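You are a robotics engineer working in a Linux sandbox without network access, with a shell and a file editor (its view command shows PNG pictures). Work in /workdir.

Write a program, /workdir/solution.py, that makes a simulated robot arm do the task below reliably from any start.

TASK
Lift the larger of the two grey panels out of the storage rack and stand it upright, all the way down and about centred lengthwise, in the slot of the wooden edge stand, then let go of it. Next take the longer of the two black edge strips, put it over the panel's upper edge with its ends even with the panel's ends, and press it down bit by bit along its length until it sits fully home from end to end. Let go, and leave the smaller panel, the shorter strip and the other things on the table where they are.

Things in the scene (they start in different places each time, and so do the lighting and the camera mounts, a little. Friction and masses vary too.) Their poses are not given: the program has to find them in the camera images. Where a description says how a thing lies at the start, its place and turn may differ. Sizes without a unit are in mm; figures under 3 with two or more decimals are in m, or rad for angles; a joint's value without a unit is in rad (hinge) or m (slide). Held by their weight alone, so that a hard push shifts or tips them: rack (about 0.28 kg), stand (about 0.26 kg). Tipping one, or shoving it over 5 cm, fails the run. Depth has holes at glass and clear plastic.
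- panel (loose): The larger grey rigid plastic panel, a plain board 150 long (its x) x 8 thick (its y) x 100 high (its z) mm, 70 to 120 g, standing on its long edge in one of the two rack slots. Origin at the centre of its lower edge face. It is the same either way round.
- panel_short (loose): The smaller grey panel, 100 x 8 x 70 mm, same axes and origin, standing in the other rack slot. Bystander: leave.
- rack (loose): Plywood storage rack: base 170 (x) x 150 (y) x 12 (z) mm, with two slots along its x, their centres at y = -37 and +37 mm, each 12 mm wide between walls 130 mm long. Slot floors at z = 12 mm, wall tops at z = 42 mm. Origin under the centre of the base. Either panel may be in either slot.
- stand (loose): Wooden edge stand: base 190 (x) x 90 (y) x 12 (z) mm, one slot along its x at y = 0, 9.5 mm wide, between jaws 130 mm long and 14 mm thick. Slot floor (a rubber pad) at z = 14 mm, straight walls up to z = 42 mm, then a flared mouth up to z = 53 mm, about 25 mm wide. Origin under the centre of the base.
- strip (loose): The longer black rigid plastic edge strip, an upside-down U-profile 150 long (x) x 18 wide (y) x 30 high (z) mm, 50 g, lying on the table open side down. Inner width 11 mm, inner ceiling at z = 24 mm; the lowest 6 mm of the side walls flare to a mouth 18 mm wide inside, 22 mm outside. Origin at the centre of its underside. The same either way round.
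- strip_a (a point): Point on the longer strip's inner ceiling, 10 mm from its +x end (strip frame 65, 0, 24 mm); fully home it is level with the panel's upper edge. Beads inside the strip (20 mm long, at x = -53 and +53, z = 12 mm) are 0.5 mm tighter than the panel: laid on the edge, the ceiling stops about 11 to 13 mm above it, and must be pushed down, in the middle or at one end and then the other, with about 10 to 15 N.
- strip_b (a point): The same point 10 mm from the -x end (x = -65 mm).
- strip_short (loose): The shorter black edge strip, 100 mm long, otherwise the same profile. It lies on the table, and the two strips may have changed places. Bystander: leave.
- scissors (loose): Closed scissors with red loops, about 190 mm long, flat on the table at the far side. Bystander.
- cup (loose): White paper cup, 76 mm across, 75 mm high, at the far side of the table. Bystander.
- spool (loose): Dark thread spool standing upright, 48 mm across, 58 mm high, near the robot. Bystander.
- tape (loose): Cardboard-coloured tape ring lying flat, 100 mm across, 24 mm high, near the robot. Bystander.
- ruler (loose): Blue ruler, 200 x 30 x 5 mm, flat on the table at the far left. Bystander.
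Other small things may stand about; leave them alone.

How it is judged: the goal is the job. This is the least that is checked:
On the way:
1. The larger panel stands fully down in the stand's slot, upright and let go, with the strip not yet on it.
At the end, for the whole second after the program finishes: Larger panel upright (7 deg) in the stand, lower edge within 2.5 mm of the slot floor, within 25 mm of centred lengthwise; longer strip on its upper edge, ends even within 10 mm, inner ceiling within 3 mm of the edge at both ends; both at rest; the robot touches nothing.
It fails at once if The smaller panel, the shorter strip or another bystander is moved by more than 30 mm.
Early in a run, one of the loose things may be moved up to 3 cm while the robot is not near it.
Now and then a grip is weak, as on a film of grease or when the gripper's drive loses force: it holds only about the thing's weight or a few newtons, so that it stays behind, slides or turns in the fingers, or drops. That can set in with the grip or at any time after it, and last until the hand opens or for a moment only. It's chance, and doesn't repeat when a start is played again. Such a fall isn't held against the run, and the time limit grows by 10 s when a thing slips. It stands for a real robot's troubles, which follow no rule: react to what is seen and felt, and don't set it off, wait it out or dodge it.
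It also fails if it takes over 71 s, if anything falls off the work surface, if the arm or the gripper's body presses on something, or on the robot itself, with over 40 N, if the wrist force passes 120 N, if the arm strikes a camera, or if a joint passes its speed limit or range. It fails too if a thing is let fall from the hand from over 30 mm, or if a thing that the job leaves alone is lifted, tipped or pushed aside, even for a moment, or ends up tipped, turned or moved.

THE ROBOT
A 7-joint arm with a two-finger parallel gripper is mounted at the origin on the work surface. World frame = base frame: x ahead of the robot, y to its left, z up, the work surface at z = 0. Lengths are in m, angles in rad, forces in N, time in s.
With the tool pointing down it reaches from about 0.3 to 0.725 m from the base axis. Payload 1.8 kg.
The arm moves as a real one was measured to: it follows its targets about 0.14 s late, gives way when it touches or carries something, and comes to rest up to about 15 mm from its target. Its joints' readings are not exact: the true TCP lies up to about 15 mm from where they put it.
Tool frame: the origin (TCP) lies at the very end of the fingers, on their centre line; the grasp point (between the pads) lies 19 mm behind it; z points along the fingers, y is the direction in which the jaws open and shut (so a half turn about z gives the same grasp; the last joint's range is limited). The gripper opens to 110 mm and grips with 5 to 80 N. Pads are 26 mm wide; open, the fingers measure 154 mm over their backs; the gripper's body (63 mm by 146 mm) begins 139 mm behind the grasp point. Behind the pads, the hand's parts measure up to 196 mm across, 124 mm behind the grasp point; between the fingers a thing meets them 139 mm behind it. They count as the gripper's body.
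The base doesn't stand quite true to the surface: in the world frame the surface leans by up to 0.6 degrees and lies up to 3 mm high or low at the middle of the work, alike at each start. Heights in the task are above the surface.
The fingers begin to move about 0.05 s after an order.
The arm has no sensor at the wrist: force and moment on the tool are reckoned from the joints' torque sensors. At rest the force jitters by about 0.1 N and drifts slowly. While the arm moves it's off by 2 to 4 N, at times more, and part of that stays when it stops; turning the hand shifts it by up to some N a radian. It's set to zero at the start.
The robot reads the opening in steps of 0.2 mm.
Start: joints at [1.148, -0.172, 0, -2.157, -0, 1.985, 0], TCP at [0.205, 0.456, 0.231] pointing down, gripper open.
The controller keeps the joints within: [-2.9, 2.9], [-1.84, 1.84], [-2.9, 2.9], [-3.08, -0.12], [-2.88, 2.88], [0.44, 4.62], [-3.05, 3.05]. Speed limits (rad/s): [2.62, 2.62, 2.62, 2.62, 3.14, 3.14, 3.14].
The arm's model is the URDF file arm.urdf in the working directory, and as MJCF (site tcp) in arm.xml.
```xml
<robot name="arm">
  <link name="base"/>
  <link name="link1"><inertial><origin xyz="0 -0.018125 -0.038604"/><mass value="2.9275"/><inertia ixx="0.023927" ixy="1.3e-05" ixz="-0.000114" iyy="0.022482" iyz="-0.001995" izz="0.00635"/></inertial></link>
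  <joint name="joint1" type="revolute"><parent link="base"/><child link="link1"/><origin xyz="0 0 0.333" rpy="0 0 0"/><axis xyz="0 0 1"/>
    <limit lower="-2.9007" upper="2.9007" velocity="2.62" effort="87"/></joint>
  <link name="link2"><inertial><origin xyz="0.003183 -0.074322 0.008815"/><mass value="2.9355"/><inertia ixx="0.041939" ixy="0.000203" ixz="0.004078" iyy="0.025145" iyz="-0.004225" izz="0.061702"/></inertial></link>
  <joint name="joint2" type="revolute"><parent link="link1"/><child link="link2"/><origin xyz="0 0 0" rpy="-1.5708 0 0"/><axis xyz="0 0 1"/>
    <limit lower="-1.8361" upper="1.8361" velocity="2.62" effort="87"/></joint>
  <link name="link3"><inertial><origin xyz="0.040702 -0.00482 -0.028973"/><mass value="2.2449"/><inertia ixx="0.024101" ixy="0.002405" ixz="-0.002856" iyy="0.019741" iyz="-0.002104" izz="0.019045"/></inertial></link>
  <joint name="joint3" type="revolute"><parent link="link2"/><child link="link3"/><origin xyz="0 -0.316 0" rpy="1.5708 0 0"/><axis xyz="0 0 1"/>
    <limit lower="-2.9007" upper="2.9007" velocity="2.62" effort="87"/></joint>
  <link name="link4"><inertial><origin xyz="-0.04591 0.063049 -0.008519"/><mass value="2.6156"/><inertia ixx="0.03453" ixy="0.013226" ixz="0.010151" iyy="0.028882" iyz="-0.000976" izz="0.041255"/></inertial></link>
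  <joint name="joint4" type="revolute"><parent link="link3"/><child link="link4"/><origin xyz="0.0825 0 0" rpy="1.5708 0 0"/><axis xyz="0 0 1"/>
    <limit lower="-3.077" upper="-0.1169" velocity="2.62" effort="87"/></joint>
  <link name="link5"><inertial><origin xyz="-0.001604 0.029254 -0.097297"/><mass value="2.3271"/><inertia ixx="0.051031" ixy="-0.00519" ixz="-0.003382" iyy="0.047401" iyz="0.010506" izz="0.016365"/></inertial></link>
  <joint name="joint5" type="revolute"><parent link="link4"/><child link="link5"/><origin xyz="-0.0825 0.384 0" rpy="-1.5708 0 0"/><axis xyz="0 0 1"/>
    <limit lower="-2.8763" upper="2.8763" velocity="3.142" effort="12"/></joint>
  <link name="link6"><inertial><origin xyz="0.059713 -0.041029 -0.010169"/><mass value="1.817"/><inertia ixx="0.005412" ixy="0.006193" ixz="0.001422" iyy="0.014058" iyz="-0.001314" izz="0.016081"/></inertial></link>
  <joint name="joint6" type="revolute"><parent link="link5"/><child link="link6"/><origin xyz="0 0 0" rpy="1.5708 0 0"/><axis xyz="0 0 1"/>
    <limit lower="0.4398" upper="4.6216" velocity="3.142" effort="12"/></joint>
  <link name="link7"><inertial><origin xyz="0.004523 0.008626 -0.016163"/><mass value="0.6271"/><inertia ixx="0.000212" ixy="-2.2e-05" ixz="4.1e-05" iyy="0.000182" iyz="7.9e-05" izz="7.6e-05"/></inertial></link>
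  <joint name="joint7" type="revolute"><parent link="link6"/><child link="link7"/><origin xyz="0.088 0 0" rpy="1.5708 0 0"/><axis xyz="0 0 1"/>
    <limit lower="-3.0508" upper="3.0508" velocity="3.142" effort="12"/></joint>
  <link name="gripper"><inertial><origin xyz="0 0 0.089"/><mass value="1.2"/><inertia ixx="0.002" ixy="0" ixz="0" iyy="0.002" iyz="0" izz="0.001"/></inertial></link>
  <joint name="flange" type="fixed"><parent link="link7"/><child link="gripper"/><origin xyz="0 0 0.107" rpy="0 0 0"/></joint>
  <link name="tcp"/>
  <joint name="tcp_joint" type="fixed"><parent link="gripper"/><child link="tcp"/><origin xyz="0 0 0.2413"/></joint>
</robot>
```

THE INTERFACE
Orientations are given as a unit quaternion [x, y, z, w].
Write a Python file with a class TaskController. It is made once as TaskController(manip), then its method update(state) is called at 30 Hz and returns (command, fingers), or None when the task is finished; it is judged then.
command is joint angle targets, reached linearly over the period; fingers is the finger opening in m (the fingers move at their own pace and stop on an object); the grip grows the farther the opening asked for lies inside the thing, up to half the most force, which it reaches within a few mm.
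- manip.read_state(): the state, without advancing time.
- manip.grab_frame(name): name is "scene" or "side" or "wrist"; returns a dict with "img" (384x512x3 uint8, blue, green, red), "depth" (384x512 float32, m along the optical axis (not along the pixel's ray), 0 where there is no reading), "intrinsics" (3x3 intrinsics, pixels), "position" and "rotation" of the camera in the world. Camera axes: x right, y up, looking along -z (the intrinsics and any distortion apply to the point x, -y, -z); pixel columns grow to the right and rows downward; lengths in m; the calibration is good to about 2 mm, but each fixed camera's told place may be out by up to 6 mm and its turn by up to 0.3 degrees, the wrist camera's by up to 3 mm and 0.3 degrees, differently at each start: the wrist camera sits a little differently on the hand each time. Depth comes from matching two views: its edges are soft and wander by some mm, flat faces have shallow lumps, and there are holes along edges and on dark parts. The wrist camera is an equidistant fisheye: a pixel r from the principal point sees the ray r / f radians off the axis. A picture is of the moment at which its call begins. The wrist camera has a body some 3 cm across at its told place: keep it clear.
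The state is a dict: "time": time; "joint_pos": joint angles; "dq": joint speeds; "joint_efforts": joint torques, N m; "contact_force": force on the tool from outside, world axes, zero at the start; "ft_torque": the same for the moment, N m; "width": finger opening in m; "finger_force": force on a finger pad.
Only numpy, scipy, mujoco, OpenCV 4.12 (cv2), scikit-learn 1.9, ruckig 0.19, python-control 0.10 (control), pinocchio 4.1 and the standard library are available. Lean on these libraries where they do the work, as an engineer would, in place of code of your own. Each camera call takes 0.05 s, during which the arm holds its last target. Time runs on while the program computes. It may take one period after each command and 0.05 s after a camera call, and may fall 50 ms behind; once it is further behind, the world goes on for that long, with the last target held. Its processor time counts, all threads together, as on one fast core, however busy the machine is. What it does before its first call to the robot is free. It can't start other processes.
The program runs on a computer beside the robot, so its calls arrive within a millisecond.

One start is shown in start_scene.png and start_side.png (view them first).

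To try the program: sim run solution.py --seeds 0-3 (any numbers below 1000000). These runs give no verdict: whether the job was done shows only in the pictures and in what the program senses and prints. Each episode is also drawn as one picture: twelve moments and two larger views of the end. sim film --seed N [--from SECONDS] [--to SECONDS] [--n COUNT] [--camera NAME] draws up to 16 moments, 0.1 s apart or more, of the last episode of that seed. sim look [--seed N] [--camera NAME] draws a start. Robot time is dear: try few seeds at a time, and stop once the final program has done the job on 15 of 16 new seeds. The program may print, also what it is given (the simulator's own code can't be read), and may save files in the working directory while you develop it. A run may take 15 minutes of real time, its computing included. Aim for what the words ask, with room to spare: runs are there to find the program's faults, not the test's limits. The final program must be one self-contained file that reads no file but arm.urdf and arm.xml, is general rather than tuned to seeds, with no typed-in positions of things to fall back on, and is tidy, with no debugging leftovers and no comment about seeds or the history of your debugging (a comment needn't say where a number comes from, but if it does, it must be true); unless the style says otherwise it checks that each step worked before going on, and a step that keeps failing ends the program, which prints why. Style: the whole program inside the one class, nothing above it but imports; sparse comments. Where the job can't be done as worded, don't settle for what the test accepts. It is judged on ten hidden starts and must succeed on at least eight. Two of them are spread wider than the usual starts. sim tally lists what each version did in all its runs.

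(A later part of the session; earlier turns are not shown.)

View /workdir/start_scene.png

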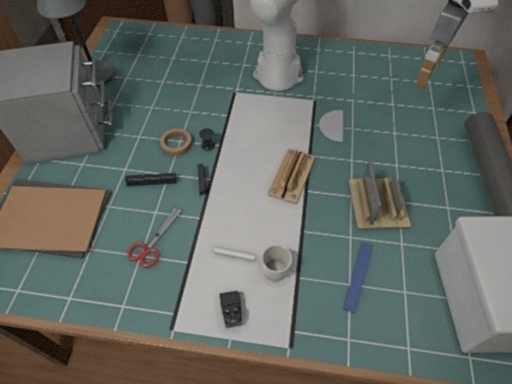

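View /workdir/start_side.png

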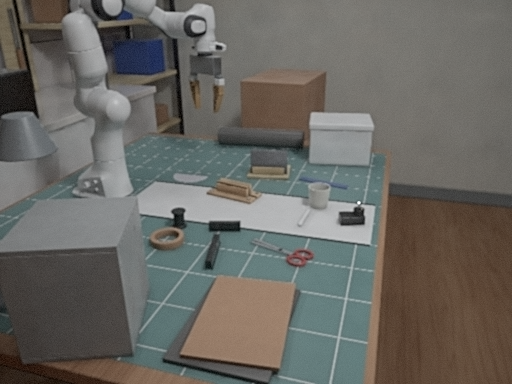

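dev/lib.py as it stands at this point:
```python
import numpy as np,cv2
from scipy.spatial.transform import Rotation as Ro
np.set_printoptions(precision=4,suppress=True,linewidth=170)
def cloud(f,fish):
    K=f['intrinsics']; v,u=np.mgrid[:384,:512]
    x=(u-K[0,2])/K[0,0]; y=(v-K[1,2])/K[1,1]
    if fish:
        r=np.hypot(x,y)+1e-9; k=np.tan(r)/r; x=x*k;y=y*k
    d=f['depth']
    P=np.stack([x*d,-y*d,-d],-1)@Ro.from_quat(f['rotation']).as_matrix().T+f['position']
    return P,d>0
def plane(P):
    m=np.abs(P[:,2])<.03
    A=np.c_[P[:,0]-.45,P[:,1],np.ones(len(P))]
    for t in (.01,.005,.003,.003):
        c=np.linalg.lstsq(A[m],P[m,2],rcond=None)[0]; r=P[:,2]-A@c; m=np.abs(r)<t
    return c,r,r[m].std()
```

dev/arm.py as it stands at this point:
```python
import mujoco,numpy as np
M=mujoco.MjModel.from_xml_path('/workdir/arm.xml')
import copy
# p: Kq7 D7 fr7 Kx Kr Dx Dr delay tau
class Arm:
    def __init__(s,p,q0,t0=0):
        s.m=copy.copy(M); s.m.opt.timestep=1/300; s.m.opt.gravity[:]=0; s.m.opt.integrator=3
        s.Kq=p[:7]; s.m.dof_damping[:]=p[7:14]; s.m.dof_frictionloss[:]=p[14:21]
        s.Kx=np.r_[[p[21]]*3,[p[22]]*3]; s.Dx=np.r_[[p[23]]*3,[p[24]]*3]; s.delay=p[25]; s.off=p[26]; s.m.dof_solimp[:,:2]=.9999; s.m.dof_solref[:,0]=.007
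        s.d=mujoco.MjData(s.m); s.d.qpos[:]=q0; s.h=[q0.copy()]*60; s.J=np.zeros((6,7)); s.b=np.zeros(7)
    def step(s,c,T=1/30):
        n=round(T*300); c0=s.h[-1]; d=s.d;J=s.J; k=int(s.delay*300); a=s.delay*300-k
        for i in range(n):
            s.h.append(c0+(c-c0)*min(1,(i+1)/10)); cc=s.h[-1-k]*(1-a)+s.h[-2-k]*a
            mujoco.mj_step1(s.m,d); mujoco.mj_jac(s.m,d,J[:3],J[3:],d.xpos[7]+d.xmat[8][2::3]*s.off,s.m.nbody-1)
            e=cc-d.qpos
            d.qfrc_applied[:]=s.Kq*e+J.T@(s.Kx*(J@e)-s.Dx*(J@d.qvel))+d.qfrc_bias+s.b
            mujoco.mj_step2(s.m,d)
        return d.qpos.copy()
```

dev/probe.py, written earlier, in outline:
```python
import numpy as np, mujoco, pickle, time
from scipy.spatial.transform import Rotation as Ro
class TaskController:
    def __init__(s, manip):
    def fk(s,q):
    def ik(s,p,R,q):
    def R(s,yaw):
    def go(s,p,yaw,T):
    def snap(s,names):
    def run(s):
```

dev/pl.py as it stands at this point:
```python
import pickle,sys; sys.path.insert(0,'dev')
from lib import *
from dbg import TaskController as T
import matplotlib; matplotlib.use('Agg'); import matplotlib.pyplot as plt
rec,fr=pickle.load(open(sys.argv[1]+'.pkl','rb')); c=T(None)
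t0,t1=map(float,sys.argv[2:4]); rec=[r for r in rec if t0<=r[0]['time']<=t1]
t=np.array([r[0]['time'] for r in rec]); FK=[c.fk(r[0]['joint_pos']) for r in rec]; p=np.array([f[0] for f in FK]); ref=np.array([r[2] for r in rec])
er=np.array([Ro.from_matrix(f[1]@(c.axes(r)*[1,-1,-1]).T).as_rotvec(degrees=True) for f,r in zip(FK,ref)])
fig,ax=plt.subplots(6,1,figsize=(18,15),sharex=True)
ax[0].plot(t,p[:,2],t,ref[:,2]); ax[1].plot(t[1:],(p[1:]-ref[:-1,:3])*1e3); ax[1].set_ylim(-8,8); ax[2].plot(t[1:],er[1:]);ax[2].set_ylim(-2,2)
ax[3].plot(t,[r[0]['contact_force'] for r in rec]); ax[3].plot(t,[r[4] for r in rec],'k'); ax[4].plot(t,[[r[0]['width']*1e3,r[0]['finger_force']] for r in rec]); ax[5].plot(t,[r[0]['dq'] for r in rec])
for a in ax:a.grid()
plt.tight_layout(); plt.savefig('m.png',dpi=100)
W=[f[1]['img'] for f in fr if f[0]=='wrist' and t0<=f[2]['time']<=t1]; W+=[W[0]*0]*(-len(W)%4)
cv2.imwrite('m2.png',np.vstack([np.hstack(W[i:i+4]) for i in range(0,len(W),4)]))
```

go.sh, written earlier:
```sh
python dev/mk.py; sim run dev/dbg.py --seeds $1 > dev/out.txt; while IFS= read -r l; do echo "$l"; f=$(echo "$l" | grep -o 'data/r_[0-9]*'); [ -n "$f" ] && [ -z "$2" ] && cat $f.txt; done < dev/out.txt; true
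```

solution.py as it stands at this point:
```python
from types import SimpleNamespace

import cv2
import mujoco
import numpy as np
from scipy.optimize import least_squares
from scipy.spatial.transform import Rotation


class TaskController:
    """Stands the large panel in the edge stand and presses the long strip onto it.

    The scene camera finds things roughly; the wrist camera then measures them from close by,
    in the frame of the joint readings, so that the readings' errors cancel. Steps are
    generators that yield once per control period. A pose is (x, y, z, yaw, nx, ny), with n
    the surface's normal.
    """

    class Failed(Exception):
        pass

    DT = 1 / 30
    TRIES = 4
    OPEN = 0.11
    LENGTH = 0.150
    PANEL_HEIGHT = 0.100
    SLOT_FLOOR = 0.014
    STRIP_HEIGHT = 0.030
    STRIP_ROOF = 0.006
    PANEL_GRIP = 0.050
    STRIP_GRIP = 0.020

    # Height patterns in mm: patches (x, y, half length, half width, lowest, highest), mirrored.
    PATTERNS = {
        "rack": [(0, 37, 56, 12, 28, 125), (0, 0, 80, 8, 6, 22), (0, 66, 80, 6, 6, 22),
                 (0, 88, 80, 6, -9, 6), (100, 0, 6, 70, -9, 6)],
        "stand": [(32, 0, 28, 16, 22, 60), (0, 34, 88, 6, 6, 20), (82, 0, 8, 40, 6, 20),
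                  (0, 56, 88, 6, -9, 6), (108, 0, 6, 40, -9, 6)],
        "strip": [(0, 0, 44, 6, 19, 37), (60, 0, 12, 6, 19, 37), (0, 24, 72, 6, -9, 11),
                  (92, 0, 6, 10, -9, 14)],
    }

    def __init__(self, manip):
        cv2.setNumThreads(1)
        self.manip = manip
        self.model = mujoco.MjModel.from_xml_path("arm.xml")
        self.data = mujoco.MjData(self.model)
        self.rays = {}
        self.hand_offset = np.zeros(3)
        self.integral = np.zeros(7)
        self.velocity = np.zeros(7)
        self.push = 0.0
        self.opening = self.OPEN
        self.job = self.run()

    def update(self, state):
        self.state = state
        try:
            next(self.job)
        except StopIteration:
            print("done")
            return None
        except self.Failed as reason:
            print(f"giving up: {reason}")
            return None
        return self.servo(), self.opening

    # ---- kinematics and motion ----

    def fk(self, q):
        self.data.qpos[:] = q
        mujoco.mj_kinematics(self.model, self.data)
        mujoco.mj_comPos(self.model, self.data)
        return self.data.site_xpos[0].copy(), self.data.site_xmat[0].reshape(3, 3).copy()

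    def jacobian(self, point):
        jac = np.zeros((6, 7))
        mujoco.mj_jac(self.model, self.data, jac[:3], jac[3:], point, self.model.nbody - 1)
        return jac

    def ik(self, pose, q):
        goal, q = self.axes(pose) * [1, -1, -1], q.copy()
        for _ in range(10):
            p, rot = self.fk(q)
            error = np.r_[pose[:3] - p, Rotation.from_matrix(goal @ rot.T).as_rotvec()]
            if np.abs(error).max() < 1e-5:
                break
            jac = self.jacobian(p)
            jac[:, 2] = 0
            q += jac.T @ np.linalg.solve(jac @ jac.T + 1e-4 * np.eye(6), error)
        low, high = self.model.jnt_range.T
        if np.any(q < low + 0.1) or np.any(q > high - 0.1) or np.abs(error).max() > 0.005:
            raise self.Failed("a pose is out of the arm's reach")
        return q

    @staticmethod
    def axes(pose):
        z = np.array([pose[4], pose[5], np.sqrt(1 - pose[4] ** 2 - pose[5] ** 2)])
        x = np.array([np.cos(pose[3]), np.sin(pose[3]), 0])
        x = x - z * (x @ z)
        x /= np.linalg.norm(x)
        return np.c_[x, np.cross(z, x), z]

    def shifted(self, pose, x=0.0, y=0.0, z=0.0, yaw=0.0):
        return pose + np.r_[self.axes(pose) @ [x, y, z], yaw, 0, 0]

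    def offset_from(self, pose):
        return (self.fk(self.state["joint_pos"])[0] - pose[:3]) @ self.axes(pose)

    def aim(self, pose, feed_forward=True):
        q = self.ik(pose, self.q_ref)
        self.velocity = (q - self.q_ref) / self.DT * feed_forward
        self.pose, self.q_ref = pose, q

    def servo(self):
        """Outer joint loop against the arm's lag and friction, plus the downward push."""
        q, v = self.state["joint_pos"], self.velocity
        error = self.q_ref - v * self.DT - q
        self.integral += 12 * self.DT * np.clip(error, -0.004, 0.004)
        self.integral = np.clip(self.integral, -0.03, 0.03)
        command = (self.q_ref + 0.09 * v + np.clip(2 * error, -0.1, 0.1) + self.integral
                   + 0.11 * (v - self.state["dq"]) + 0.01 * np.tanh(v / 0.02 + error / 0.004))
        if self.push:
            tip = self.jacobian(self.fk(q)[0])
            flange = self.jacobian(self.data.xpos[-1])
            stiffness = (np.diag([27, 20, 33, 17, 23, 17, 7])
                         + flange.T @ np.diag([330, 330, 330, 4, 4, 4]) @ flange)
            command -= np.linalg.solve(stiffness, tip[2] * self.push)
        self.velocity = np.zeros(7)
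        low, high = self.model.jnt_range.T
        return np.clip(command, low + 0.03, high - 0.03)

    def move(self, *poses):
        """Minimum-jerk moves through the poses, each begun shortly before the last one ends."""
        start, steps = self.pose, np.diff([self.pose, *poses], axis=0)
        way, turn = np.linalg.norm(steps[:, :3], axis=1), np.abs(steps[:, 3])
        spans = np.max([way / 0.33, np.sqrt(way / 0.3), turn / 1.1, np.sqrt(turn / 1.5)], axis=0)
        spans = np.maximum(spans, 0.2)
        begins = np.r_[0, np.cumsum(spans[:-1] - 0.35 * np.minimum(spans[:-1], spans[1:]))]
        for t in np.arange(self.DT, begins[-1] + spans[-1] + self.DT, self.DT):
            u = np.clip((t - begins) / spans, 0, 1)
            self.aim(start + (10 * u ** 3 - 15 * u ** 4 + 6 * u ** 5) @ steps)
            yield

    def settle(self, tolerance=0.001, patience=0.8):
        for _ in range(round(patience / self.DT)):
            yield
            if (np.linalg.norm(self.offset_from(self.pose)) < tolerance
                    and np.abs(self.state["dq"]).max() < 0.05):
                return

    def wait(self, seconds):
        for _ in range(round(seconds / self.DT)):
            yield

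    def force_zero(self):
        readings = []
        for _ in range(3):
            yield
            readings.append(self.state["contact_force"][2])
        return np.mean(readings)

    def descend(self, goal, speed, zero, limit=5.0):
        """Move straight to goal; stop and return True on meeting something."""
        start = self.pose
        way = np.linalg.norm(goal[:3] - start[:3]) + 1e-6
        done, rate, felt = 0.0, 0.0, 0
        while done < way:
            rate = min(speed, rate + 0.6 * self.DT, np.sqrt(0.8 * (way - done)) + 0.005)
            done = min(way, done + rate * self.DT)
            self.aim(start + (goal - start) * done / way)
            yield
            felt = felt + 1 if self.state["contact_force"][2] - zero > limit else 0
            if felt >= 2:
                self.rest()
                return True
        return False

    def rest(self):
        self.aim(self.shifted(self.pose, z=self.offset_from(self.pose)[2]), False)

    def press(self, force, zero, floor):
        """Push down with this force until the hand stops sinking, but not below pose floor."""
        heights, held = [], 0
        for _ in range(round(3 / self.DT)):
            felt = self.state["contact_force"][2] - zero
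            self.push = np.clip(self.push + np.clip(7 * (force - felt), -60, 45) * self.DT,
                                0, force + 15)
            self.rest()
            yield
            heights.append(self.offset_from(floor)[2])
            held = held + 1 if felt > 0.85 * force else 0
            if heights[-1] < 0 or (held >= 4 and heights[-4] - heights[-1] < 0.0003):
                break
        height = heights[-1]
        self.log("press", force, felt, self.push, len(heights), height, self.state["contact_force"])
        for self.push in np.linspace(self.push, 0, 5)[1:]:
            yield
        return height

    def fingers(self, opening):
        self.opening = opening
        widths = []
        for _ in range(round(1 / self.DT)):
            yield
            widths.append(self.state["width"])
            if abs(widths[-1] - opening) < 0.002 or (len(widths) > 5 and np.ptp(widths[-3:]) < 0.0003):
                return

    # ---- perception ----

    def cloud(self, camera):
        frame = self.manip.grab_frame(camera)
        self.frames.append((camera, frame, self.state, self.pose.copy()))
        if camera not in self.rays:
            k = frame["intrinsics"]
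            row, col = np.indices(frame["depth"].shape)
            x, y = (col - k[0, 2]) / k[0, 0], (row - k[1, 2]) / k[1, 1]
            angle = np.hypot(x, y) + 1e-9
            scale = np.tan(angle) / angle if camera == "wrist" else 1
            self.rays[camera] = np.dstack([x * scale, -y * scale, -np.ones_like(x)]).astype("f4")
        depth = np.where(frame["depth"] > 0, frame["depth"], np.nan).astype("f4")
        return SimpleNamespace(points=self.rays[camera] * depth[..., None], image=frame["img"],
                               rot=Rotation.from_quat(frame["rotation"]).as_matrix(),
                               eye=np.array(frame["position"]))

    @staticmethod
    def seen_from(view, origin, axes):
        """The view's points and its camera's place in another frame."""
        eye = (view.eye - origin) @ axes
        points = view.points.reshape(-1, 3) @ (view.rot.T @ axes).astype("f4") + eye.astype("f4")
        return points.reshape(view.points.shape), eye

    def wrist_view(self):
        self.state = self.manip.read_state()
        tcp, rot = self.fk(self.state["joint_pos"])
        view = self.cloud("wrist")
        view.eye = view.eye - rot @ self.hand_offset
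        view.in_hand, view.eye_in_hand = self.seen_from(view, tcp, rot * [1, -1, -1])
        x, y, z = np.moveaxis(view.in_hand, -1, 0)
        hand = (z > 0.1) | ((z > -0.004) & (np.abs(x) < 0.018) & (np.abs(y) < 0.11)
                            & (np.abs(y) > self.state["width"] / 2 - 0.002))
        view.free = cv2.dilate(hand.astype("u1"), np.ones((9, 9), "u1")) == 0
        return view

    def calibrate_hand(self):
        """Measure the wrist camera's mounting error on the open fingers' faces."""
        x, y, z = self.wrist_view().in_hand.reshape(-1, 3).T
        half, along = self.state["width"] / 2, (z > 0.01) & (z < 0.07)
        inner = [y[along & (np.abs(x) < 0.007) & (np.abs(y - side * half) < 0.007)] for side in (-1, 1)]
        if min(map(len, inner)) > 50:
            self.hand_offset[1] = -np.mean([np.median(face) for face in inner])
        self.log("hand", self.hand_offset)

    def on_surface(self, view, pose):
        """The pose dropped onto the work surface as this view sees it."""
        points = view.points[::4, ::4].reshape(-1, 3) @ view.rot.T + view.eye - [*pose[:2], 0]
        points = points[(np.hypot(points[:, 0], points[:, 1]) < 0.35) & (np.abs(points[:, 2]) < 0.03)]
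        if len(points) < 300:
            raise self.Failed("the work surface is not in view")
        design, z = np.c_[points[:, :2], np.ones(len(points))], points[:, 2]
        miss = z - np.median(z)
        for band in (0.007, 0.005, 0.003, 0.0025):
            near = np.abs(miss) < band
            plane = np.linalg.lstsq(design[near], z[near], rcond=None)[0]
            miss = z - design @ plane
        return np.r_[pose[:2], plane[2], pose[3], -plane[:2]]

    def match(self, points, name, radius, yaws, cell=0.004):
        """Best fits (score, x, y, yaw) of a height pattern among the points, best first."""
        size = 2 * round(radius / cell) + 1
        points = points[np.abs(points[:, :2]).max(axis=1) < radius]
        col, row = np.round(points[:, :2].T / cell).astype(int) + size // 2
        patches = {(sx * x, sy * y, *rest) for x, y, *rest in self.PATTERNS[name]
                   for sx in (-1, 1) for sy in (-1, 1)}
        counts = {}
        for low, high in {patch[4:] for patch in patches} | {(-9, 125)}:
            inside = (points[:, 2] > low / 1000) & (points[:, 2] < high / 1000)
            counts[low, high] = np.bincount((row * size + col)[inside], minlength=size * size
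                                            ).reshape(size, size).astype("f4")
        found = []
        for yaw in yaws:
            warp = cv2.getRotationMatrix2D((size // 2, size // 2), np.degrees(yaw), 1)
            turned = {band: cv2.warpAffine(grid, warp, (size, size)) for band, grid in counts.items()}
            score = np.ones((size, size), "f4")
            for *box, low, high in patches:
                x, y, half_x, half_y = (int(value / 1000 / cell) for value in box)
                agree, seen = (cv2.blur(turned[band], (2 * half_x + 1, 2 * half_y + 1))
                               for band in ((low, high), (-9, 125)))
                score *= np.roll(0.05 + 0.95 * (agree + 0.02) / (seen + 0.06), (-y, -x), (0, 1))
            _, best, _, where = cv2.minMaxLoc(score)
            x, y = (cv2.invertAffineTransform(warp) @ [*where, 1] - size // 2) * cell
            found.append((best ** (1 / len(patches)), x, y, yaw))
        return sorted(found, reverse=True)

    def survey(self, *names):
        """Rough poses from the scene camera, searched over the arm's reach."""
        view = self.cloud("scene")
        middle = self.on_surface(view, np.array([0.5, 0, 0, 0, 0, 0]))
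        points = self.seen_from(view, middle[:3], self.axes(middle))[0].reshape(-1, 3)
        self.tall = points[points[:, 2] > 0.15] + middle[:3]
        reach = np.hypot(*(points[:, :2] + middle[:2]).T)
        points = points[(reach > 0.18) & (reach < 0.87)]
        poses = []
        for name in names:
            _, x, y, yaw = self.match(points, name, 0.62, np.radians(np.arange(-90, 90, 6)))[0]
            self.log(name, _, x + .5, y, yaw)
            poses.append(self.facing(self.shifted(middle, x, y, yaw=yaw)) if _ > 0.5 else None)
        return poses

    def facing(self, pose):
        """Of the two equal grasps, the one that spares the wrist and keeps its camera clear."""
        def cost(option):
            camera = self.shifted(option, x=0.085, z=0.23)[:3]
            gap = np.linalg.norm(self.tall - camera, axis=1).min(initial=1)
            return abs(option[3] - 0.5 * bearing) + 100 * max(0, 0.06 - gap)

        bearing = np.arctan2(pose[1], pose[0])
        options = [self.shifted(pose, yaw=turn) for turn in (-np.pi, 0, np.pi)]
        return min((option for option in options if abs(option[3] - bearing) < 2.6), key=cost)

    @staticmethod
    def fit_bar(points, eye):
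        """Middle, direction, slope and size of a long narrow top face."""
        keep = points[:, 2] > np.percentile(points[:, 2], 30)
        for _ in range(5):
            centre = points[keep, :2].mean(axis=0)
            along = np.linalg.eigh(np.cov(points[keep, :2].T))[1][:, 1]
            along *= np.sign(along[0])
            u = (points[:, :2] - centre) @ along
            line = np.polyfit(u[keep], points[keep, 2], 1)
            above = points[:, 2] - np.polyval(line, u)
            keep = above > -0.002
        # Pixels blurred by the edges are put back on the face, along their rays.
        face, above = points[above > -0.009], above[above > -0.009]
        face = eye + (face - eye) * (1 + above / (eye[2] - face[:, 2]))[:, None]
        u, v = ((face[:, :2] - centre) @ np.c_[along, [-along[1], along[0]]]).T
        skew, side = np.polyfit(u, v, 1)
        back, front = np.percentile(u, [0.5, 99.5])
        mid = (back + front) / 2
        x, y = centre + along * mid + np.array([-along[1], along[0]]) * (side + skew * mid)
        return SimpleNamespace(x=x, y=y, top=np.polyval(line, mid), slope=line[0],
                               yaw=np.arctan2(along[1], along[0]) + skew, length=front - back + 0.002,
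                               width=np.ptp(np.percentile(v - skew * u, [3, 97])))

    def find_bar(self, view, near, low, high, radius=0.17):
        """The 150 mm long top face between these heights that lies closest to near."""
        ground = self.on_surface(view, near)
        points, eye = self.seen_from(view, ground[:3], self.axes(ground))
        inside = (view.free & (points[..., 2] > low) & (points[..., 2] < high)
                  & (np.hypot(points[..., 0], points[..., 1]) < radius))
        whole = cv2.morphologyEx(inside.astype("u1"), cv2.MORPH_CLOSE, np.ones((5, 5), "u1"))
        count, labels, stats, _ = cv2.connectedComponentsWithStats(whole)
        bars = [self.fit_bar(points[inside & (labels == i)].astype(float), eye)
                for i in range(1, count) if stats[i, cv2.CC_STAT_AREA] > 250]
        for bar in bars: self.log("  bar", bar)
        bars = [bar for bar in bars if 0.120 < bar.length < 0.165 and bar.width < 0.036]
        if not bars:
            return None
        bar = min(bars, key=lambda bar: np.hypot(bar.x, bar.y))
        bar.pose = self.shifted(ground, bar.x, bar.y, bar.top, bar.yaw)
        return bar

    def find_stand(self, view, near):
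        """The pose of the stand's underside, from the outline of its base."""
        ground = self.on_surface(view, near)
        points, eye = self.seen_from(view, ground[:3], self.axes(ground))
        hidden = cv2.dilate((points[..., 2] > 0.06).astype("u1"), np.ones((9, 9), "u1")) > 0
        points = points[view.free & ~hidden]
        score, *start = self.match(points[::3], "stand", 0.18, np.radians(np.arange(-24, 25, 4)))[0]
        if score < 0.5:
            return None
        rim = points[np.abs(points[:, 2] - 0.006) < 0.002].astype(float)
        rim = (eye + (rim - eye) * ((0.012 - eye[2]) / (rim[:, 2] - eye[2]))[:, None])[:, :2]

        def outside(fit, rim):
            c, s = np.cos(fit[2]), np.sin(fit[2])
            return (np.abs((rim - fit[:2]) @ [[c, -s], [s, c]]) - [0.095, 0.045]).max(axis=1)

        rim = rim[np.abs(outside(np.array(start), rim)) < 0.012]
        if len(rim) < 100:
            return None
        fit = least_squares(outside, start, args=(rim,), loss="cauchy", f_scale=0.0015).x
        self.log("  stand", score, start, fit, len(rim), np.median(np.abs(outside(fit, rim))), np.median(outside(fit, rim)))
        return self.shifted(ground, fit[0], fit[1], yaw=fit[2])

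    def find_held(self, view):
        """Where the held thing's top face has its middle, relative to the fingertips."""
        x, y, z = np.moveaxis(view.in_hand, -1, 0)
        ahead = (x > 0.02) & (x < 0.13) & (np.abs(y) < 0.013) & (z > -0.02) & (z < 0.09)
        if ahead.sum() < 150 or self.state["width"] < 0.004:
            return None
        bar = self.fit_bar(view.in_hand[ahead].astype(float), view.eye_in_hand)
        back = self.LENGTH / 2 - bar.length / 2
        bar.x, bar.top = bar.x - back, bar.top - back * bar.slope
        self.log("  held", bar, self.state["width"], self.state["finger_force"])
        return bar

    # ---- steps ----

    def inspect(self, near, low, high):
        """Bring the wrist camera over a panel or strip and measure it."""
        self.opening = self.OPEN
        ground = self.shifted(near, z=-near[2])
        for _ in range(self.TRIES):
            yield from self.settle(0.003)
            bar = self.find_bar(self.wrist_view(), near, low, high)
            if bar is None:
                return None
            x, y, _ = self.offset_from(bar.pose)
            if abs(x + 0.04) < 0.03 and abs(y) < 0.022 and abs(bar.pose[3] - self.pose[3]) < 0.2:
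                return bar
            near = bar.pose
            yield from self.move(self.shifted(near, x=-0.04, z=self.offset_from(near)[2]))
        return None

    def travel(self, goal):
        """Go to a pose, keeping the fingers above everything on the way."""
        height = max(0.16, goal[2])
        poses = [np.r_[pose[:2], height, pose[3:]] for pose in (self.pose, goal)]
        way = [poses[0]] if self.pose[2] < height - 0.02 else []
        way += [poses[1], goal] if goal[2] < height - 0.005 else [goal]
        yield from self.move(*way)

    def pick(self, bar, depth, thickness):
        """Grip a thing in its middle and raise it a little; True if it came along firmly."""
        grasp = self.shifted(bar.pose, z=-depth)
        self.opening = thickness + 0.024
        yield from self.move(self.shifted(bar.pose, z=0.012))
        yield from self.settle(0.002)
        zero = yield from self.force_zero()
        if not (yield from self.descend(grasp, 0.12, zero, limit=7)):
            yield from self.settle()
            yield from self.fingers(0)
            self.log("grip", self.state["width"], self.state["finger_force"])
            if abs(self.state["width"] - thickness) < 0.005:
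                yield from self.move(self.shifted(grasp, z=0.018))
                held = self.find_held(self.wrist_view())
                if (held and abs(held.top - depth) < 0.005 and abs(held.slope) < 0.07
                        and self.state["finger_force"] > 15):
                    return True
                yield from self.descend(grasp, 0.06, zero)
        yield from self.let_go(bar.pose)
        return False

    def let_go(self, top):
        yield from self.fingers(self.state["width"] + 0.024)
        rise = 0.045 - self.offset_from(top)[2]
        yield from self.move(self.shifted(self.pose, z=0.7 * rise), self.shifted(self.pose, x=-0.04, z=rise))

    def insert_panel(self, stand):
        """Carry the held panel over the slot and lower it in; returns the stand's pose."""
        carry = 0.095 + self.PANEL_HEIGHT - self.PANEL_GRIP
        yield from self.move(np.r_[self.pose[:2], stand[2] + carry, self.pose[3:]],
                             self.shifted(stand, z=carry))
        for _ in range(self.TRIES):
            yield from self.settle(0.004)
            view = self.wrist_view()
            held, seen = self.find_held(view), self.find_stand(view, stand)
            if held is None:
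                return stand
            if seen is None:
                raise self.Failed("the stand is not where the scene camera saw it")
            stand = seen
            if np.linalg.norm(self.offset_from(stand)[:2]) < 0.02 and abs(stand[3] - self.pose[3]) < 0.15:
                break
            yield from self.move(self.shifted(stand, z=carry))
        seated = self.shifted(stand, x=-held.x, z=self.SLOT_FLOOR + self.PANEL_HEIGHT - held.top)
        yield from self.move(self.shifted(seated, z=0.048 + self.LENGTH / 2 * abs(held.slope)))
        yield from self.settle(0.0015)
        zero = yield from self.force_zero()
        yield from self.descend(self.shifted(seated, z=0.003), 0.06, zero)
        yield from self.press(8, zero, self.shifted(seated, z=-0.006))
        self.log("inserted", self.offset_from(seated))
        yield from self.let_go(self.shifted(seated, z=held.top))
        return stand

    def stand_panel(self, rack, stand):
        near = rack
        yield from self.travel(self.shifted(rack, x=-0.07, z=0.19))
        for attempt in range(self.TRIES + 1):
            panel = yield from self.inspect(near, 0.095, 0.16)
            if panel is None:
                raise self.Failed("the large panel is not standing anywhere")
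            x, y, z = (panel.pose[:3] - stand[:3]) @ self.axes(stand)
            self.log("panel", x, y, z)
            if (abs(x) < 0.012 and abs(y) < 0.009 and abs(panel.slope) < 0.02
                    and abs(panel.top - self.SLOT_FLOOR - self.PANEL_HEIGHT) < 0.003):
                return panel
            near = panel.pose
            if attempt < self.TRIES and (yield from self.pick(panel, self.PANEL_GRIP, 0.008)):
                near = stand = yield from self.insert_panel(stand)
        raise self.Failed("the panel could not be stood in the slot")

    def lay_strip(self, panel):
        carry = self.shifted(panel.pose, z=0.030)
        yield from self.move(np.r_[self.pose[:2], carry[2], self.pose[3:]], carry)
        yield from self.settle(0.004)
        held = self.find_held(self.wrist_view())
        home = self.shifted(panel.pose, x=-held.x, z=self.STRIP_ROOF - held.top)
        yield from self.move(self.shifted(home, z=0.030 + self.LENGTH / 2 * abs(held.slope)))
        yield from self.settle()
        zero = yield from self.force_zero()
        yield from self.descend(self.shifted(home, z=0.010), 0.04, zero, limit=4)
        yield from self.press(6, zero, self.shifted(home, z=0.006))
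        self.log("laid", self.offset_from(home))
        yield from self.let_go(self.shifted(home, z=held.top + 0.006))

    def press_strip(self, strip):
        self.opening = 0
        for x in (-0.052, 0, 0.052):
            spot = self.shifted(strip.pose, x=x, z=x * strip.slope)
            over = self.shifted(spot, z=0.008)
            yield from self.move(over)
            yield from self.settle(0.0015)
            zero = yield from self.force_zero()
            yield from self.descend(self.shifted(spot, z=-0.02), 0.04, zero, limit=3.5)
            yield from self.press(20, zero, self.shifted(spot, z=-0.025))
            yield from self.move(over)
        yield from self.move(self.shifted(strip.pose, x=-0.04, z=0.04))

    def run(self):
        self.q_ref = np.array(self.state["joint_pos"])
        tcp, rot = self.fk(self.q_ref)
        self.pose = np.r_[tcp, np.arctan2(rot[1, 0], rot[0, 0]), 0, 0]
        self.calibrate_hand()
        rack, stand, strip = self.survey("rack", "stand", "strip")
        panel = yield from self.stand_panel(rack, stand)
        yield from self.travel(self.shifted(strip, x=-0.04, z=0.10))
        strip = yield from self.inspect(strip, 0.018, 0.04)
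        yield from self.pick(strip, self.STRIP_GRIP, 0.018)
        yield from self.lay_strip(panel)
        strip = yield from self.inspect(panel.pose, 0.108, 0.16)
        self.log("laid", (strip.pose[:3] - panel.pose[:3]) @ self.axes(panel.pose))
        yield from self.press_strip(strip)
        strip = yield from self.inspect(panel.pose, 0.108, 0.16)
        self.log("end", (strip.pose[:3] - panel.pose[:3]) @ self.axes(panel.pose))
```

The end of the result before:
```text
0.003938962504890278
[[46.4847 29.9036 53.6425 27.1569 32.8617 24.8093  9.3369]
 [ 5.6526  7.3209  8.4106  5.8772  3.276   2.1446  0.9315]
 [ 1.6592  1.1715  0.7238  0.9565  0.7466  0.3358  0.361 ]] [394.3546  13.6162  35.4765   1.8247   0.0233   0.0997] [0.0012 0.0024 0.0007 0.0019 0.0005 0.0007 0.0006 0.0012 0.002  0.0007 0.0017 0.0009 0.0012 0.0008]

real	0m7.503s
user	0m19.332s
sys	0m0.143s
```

```bash
cd /workdir; cat > dev/tune.py <<'E'
import sys; sys.path.insert(0,'dev')
from lib import *
from arm import Arm
from probe import TaskController as T
import mujoco
from multiprocessing import Pool
from scipy.optimize import differential_evolution
k=T(None); P=np.load('dev/p.npy')
def traj():
    q=np.array([0,0,0,-2.1,0,2.,0]); W=[((.5,.3,.2),0),((.52,.32,.2),.1),((.56,.32,.14),.1),((.56,.32,.08),.1),((.56,.32,.1),.1),((.56,.32,.15),.1),((.6,-.1,.15),-.4),((.61,-.11,.13),-.45),((.61,-.11,.08),-.45),((.4,-.25,.1),1.),((.42,-.22,.05),1.),((.42,-.22,.02),1.)]
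    Q=[];S=[];p0=np.array(W[0][0]);y0=0
    for p,y in W:
        p=np.array(p); w=np.linalg.norm(p-p0); n=int(30*max(w/.33,(w/.12)**(1/3)*.65,abs(y-y0)/1.1,.3))
        for i in range(n+15):
            u=min(1,(i+1)/n);s=10*u**3-15*u**4+6*u**5; q=k.ik(p0+(p-p0)*s,k.R(y0+(y-y0)*s),q);Q.append(q);S.append(i-n)
        p0,y0=p,y
    return np.array(Q),np.array(S)
Q,S=traj(); MM=[];KK=[];DD=[];JJ=[]
for q in Q:
    k.d.qpos[:]=q; mujoco.mj_forward(k.m,k.d); M=np.zeros((7,7)); 
    for j in range(7):
        r=np.zeros(7); mujoco.mj_mulM(k.m,k.d,r,np.eye(7)[j]); M[j]=r
    J=np.zeros((6,7)); mujoco.mj_jac(k.m,k.d,J[:3],J[3:],k.d.xpos[-1],k.m.nbody-1)
    MM.append(M); KK.append(np.diag([45,30,52,27,33,25,10])+J.T@np.diag([400]*3+[14]*3)@J); DD.append(np.diag([5.5,7,8,6,3.2,2.1,1])+J.T@np.diag([36]*3+[1.9]*3)@J)
    J=np.zeros((6,7)); mujoco.mj_jacSite(k.m,k.d,J[:3],J[3:],0); JJ.append(J)
KI=np.linalg.inv(KK); FR=np.array([1.5,1.1,.7,.95,.7,.35,.3])
def run(g,p):
    kp,ki,kd,km,fr,e0,v0,ec=g
    a=Arm(p,Q[0]); a.b=np.array([0,-.5,0,-.3,0,.1,0]); q=Q[0].copy(); I=np.zeros(7); E=[]; V=[]
    for i in range(3,len(Q)):
        e=.3*Q[i-2]+.7*Q[i-3]-q; ev=(Q[i-2]-Q[i-3])*30-a.d.qvel; v=(Q[i]-Q[i-2])*15; ac=(Q[i]-2*Q[i-1]+Q[i-2])*900
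        E.append(JJ[i]@e*np.array([1e3]*3+[150]*3)); V.append(np.abs(ev).max())
        I=np.clip(I+ki*np.clip(e,-ec,ec)/30,-.03,.03)
        u=Q[i-1]+kp*e+I+kd*ev+KI[i]@(MM[i]@(ac+km*ev)+DD[i]@v+fr*FR*np.tanh(v/v0+e/e0))
        q=a.step(np.clip(u,q-.5,q+.5))
    E=np.array(E); s=S[3:]; n=np.linalg.norm(E,axis=1)
    return np.array([n[s<0].mean(),n.max(),n[(s>2)&(s<8)].mean(),n[s>9].mean(),np.array(V)[s>9].mean()*100])
P2=P.copy();P2[14:21]*=1.4;P2[25]=.015;P3=P.copy();P3[14:21]*=.7;P3[25]=.038;P3[7:14]*=.85
def cost(g): return sum(run(g,p)@[1,.1,1,1,.5] for p in(P,P2,P3))
if __name__=='__main__':
    r=differential_evolution(cost,[(0,4),(2,25),(0,.25),(0,20),(.2,1.2),(.001,.02),(.003,.05),(.001,.01)],popsize=6,maxiter=25,workers=4,updating='deferred',polish=False,seed=0)
    print(r.x,r.fun)
    for p in(P,P2,P3): print(run(r.x,p))
E
time OMP_NUM_THREADS=1 python dev/tune.py
```

```text
[ 1.8273 12.3803  0.0358 17.0726  0.8155  0.001   0.0075  0.0077] 6.516706932587542
[0.7043 2.0291 0.4999 0.2466 0.0817]
[1.1487 2.9102 0.5595 0.3133 0.1791]
[0.7565 2.4221 0.6802 0.3122 0.8579]

real	1m25.210s
user	5m33.584s
sys	0m0.186s
```

```bash
cd /workdir; cat > dev/ed.py <<'E'
import re
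def sub(a,b,f='solution.py'):
    s=open(f).read(); assert s.count(a)==1,(s.count(a),a); open(f,'w').write(s.replace(a,b))
def method(name,new,f='solution.py'):
    s=open(f).read(); m=re.search(r'(    @staticmethod\n)?    def %s\(.*?(?=\n    def |\n    @|\n    # ----|\Z)'%name,s,re.S); assert m,name
    open(f,'w').write(s[:m.start()]+(new.strip('\n')+'\n' if new else '')+s[m.end()+(0 if new else 1):])
E
cat > dev/e1.py <<'E'
from ed import *
method('aim','''
    def aim(self, pose):
        self.pose, self.q_ref = pose, self.ik(pose, self.q_ref)
''')
method('servo','''
    def servo(self):
        """Joint targets that make the soft arm follow the reference, and push down if asked."""
        q, dq = self.state["joint_pos"], self.state["dq"]
        self.recent = [self.q_ref, *self.recent[:3]]
        q0, q1, q2, q3 = self.recent
        speed, accel = (q0 - q2) / (2 * self.DT), (q0 - 2 * q1 + q2) / self.DT ** 2
        # The readings answer to the reference of nearly three periods ago.
        error, lag = 0.3 * q2 + 0.7 * q3 - q, (q2 - q3) / self.DT - dq
        self.integral += 11 * self.DT * np.clip(error, -0.006, 0.006)
        self.integral = np.clip(self.integral, -0.03, 0.03)
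        tip = self.jacobian(self.fk(q)[0])
        flange = self.jacobian(self.data.xpos[-1])
        stiffness, damping = (np.diag(joint) + flange.T @ np.diag(np.repeat(hand, 3)) @ flange
                              for joint, hand in (self.STIFFNESS, self.DAMPING))
        self.data.qvel[:], self.data.qacc[:] = 0, accel + 16 * lag
        mujoco.mj_inverse(self.model, self.data)
        torque = (self.data.qfrc_inverse + damping @ speed - tip[2] * self.push
                  + self.FRICTION * np.tanh(speed / 0.008 + error / 0.0015))
        extra = 1.7 * error + 0.04 * lag + self.integral + np.linalg.solve(stiffness, torque)
        low, high = self.model.jnt_range.T
        return np.clip(q1 + np.clip(extra, -0.35, 0.35), low + 0.03, high - 0.03)
''')
sub('''        self.data = mujoco''','''        self.model.opt.gravity[:] = 0
        self.data = mujoco''')
sub("        self.velocity = np.zeros(7)\n        self.push","        self.push")
sub('''    # Height patterns''','''    # The arm's response, fitted to recorded motion: per joint, and at the flange (shift, turn).
    STIFFNESS = [45, 30, 52, 27, 33, 25, 10], [400, 14]
    DAMPING = [5.5, 7, 8, 6, 3.2, 2.1, 1], [36, 1.9]
    FRICTION = 0.8 * np.array([1.5, 1.1, 0.7, 0.95, 0.7, 0.35, 0.3])

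    # Height patterns''')
sub('''np.max([way / 0.33, np.sqrt(way / 0.3), turn / 1.1, np.sqrt(turn / 1.5)], axis=0)
        spans = np.maximum(spans, 0.2)''','''np.max([way / 0.33, 1.35 * np.cbrt(way), turn / 1.0, 0.9 * np.cbrt(turn)], axis=0)
        spans = np.maximum(spans, 0.2)''')
method('settle','''
    def settle(self, tolerance=0.001, patience=0.8):
        yield from self.wait(0.07)
        for _ in range(round(patience / self.DT)):
            yield
            if (np.linalg.norm(self.offset_from(self.pose)) < tolerance
                    and np.abs(self.state["dq"]).max() < 0.06):
                return
''')
method('rest','''
    def rest(self):
        """Take the height the hand has come to as the reference."""
        self.aim(self.shifted(self.pose, z=self.offset_from(self.pose)[2]))
        self.recent = [self.q_ref] * 4
''')
sub('''                yield from self.move(self.shifted(grasp, z=0.018))
''','''                yield from self.move(self.shifted(grasp, z=0.018))
                yield from self.wait(0.1)
''')
method('lay_strip','''
    def lay_strip(self, panel):
        """Carry the held strip over the panel and set it on the edge; False if it was lost."""
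        carry = self.shifted(panel.pose, z=0.030)
        yield from self.move(np.r_[self.pose[:2], carry[2], self.pose[3:]], carry)
        yield from self.settle(0.004)
        held = self.find_held(self.wrist_view())
        if held is None:
            return False
        home = self.shifted(panel.pose, x=-held.x, z=self.STRIP_ROOF - held.top)
        yield from self.move(self.shifted(home, z=0.030 + self.LENGTH / 2 * abs(held.slope)))
        yield from self.settle()
        zero = yield from self.force_zero()
        yield from self.descend(self.shifted(home, z=0.012), 0.04, zero, limit=4)
        yield from self.press(5, zero, self.shifted(home, z=0.006))
        self.log("laid", self.offset_from(home))
        yield from self.let_go(self.shifted(home, z=held.top + 0.006))
        return True
''')
method('press_strip','''
    def press_strip(self, strip, force):
        """Press with the closed fingertips, from one end of the strip to the other."""
        self.opening = 0
        for x in (-0.052, 0, 0.052):
            spot = self.shifted(strip.pose, x=x, z=x * strip.slope)
            over = self.shifted(spot, z=0.009)
            yield from self.move(over)
            yield from self.fingers(0)
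            yield from self.settle(0.0015)
            zero = yield from self.force_zero()
            yield from self.descend(self.shifted(spot, z=-0.02), 0.035, zero, limit=3.5)
            yield from self.press(force, zero, self.shifted(spot, z=-0.025))
            yield from self.move(over)
        self.opening = self.OPEN
        yield from self.move(self.shifted(strip.pose, x=-0.04, z=0.04))

    def fetch_strip(self, near):
        """Find the long strip on the table and pick it up."""
        for _ in range(self.TRIES):
            strip = None
            if near is not None:
                self.opening = self.OPEN
                yield from self.travel(self.shifted(near, x=-0.04, z=0.10 - near[2]))
                strip = yield from self.inspect(near, 0.018, 0.04)
            if strip is None:
                yield from self.travel(self.start)
                near, = self.survey("strip")
            elif (yield from self.pick(strip, self.STRIP_GRIP, 0.018)):
                return
            else:
                near = strip.pose
        raise self.Failed("the long strip could not be picked up")

    def fit_strip(self, panel, near):
        yield from self.fetch_strip(near)
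        yield from self.lay_strip(panel)
        for force in (19, 23, 27, 27, 27):
            strip = yield from self.inspect(panel.pose, 0.108, 0.16)
            x, y, z = (strip.pose[:3] - panel.pose[:3]) @ self.axes(panel.pose)
            gap = z - self.STRIP_ROOF + 0.065 * abs(strip.slope - panel.slope)
            self.log("strip at", x, y, z, gap)
            if strip.width < 0.012:
                yield from self.fetch_strip(None)
                yield from self.lay_strip(panel)
            elif gap < 0.0018:
                return
            else:
                yield from self.press_strip(strip, force)
''')
method('run','''
    def run(self):
        self.q_ref = np.array(self.state["joint_pos"])
        self.recent = [self.q_ref] * 4
        tcp, rot = self.fk(self.q_ref)
        self.start = self.pose = np.r_[tcp, np.arctan2(rot[1, 0], rot[0, 0]), 0, 0]
        self.calibrate_hand()
        rack, stand, strip = self.survey("rack", "stand", "strip")
        panel = yield from self.stand_panel(rack, stand)
        yield from self.fit_strip(panel, strip)
''')
sub('''            if abs(widths[-1] - opening) < 0.002 or (len(widths) > 5 and np.ptp(widths[-3:]) < 0.0003):''','''            if abs(widths[-1] - opening) < 0.002 or (len(widths) > 4 and np.ptp(widths[-3:]) < 0.0003):''')
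sub('''        for bar in bars: self.log("  bar", bar)
''','''        for bar in bars:
            if bar.length > .11: self.log("  bar", bar)
''')
E
python dev/e1.py; bash dev/go.sh 1; python dev/pl.py $(grep -o 'data/r_[0-9]*' dev/out.txt) 0 70
```

View /workdir/m.png

```text
seed 1: ran (27.37 s, 0.53 s of it while the program computed)
  peaks (forces smoothed over 0.04 s; joint_speed as a share of its limit): {'wrist_N': 28.96, 'joint_speed': 0.47}
  printed:
    done
    data/r_229392
0.00 hand [ 0.     -0.0017  0.    ]
0.00 rack 0.8839 0.5754 0.2437 0.4189
0.00 stand 0.8954 0.5086 -0.129 -0.3142
0.00 strip 0.8649 0.4627 -0.3033 -1.0472
1.93   bar x=8.3 y=37.7 top=111.3 slope=-0.0 yaw=6.5 length=148.3 width=7.6
2.62   bar x=2.1 y=1.8 top=111.2 slope=1.0 yaw=-0.1 length=147.6 width=6.5
2.62 panel -0.0729 0.4087 0.1224
4.50 grip 0.006 39.9999
4.97   held x=0.2 y=0.4 top=49.6 slope=1.3 yaw=1.8 length=55.6 width=7.5 0.006 40.
6.72   held x=0.2 y=0.5 top=49.8 slope=-0.4 yaw=2.7 length=55.6 width=7.2 0.006 40.0008
6.72   stand 0.8064 [ 0.0091 -0.0154  0.0698] [ 0.007  -0.0135  0.0637] 317. 0.0006 -0.0006
8.60 press 8. 11.4247 8.237 12. 0.0052 [-11.7415   2.2621  10.2245]
8.73 inserted [ 0.0005 -0.0001 -0.0005]
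9.93   bar x=1.0 y=0.2 top=113.2 slope=2.0 yaw=0.0 length=148.4 width=6.4
9.93 panel 0.0011 0.0004 0.1136
11.28   bar x=6.5 y=11.4 top=29.5 slope=0.4 yaw=-10.5 length=150.0 width=16.6
12.87 grip 0.0159 40.
13.33   held x=0.2 y=0.3 top=19.6 slope=1.2 yaw=4.9 length=56.0 width=16.1 0.0159 39.9999
14.75   held x=0.2 y=0.5 top=19.6 slope=-0.4 yaw=9.3 length=55.9 width=15.7 0.0159 40.
16.37 press 5. 4.8794 7.7241 14. 0.0061 [-7.9749  0.6027  5.1133]
16.50 laid [0.0002 0.     0.0122]
17.60   bar x=1.8 y=1.1 top=131.8 slope=1.4 yaw=-1.6 length=148.0 width=16.8
17.60 strip at -0.0002 0.0004 0.0186 0.0126
19.42 press 19. 27.0357 20.1695 22. 0.0135 [-12.7659   2.8203  27.7407]
22.15 press 19. 25.1442 22.2204 27. 0.0113 [-6.6449  0.5513 26.1651]
24.75 press 19. 19.0417 19.5332 17. 0.0113 [-7.4713  2.0037 18.9123]
26.02   bar x=6.1 y=0.7 top=119.3 slope=-0.3 yaw=-0.2 length=147.8 width=16.9
26.02 strip at 0.0041 -0. 0.006 0.0002
seed 1 drawn, picture: /workdir/pics/film_19_1.png
1 run
```

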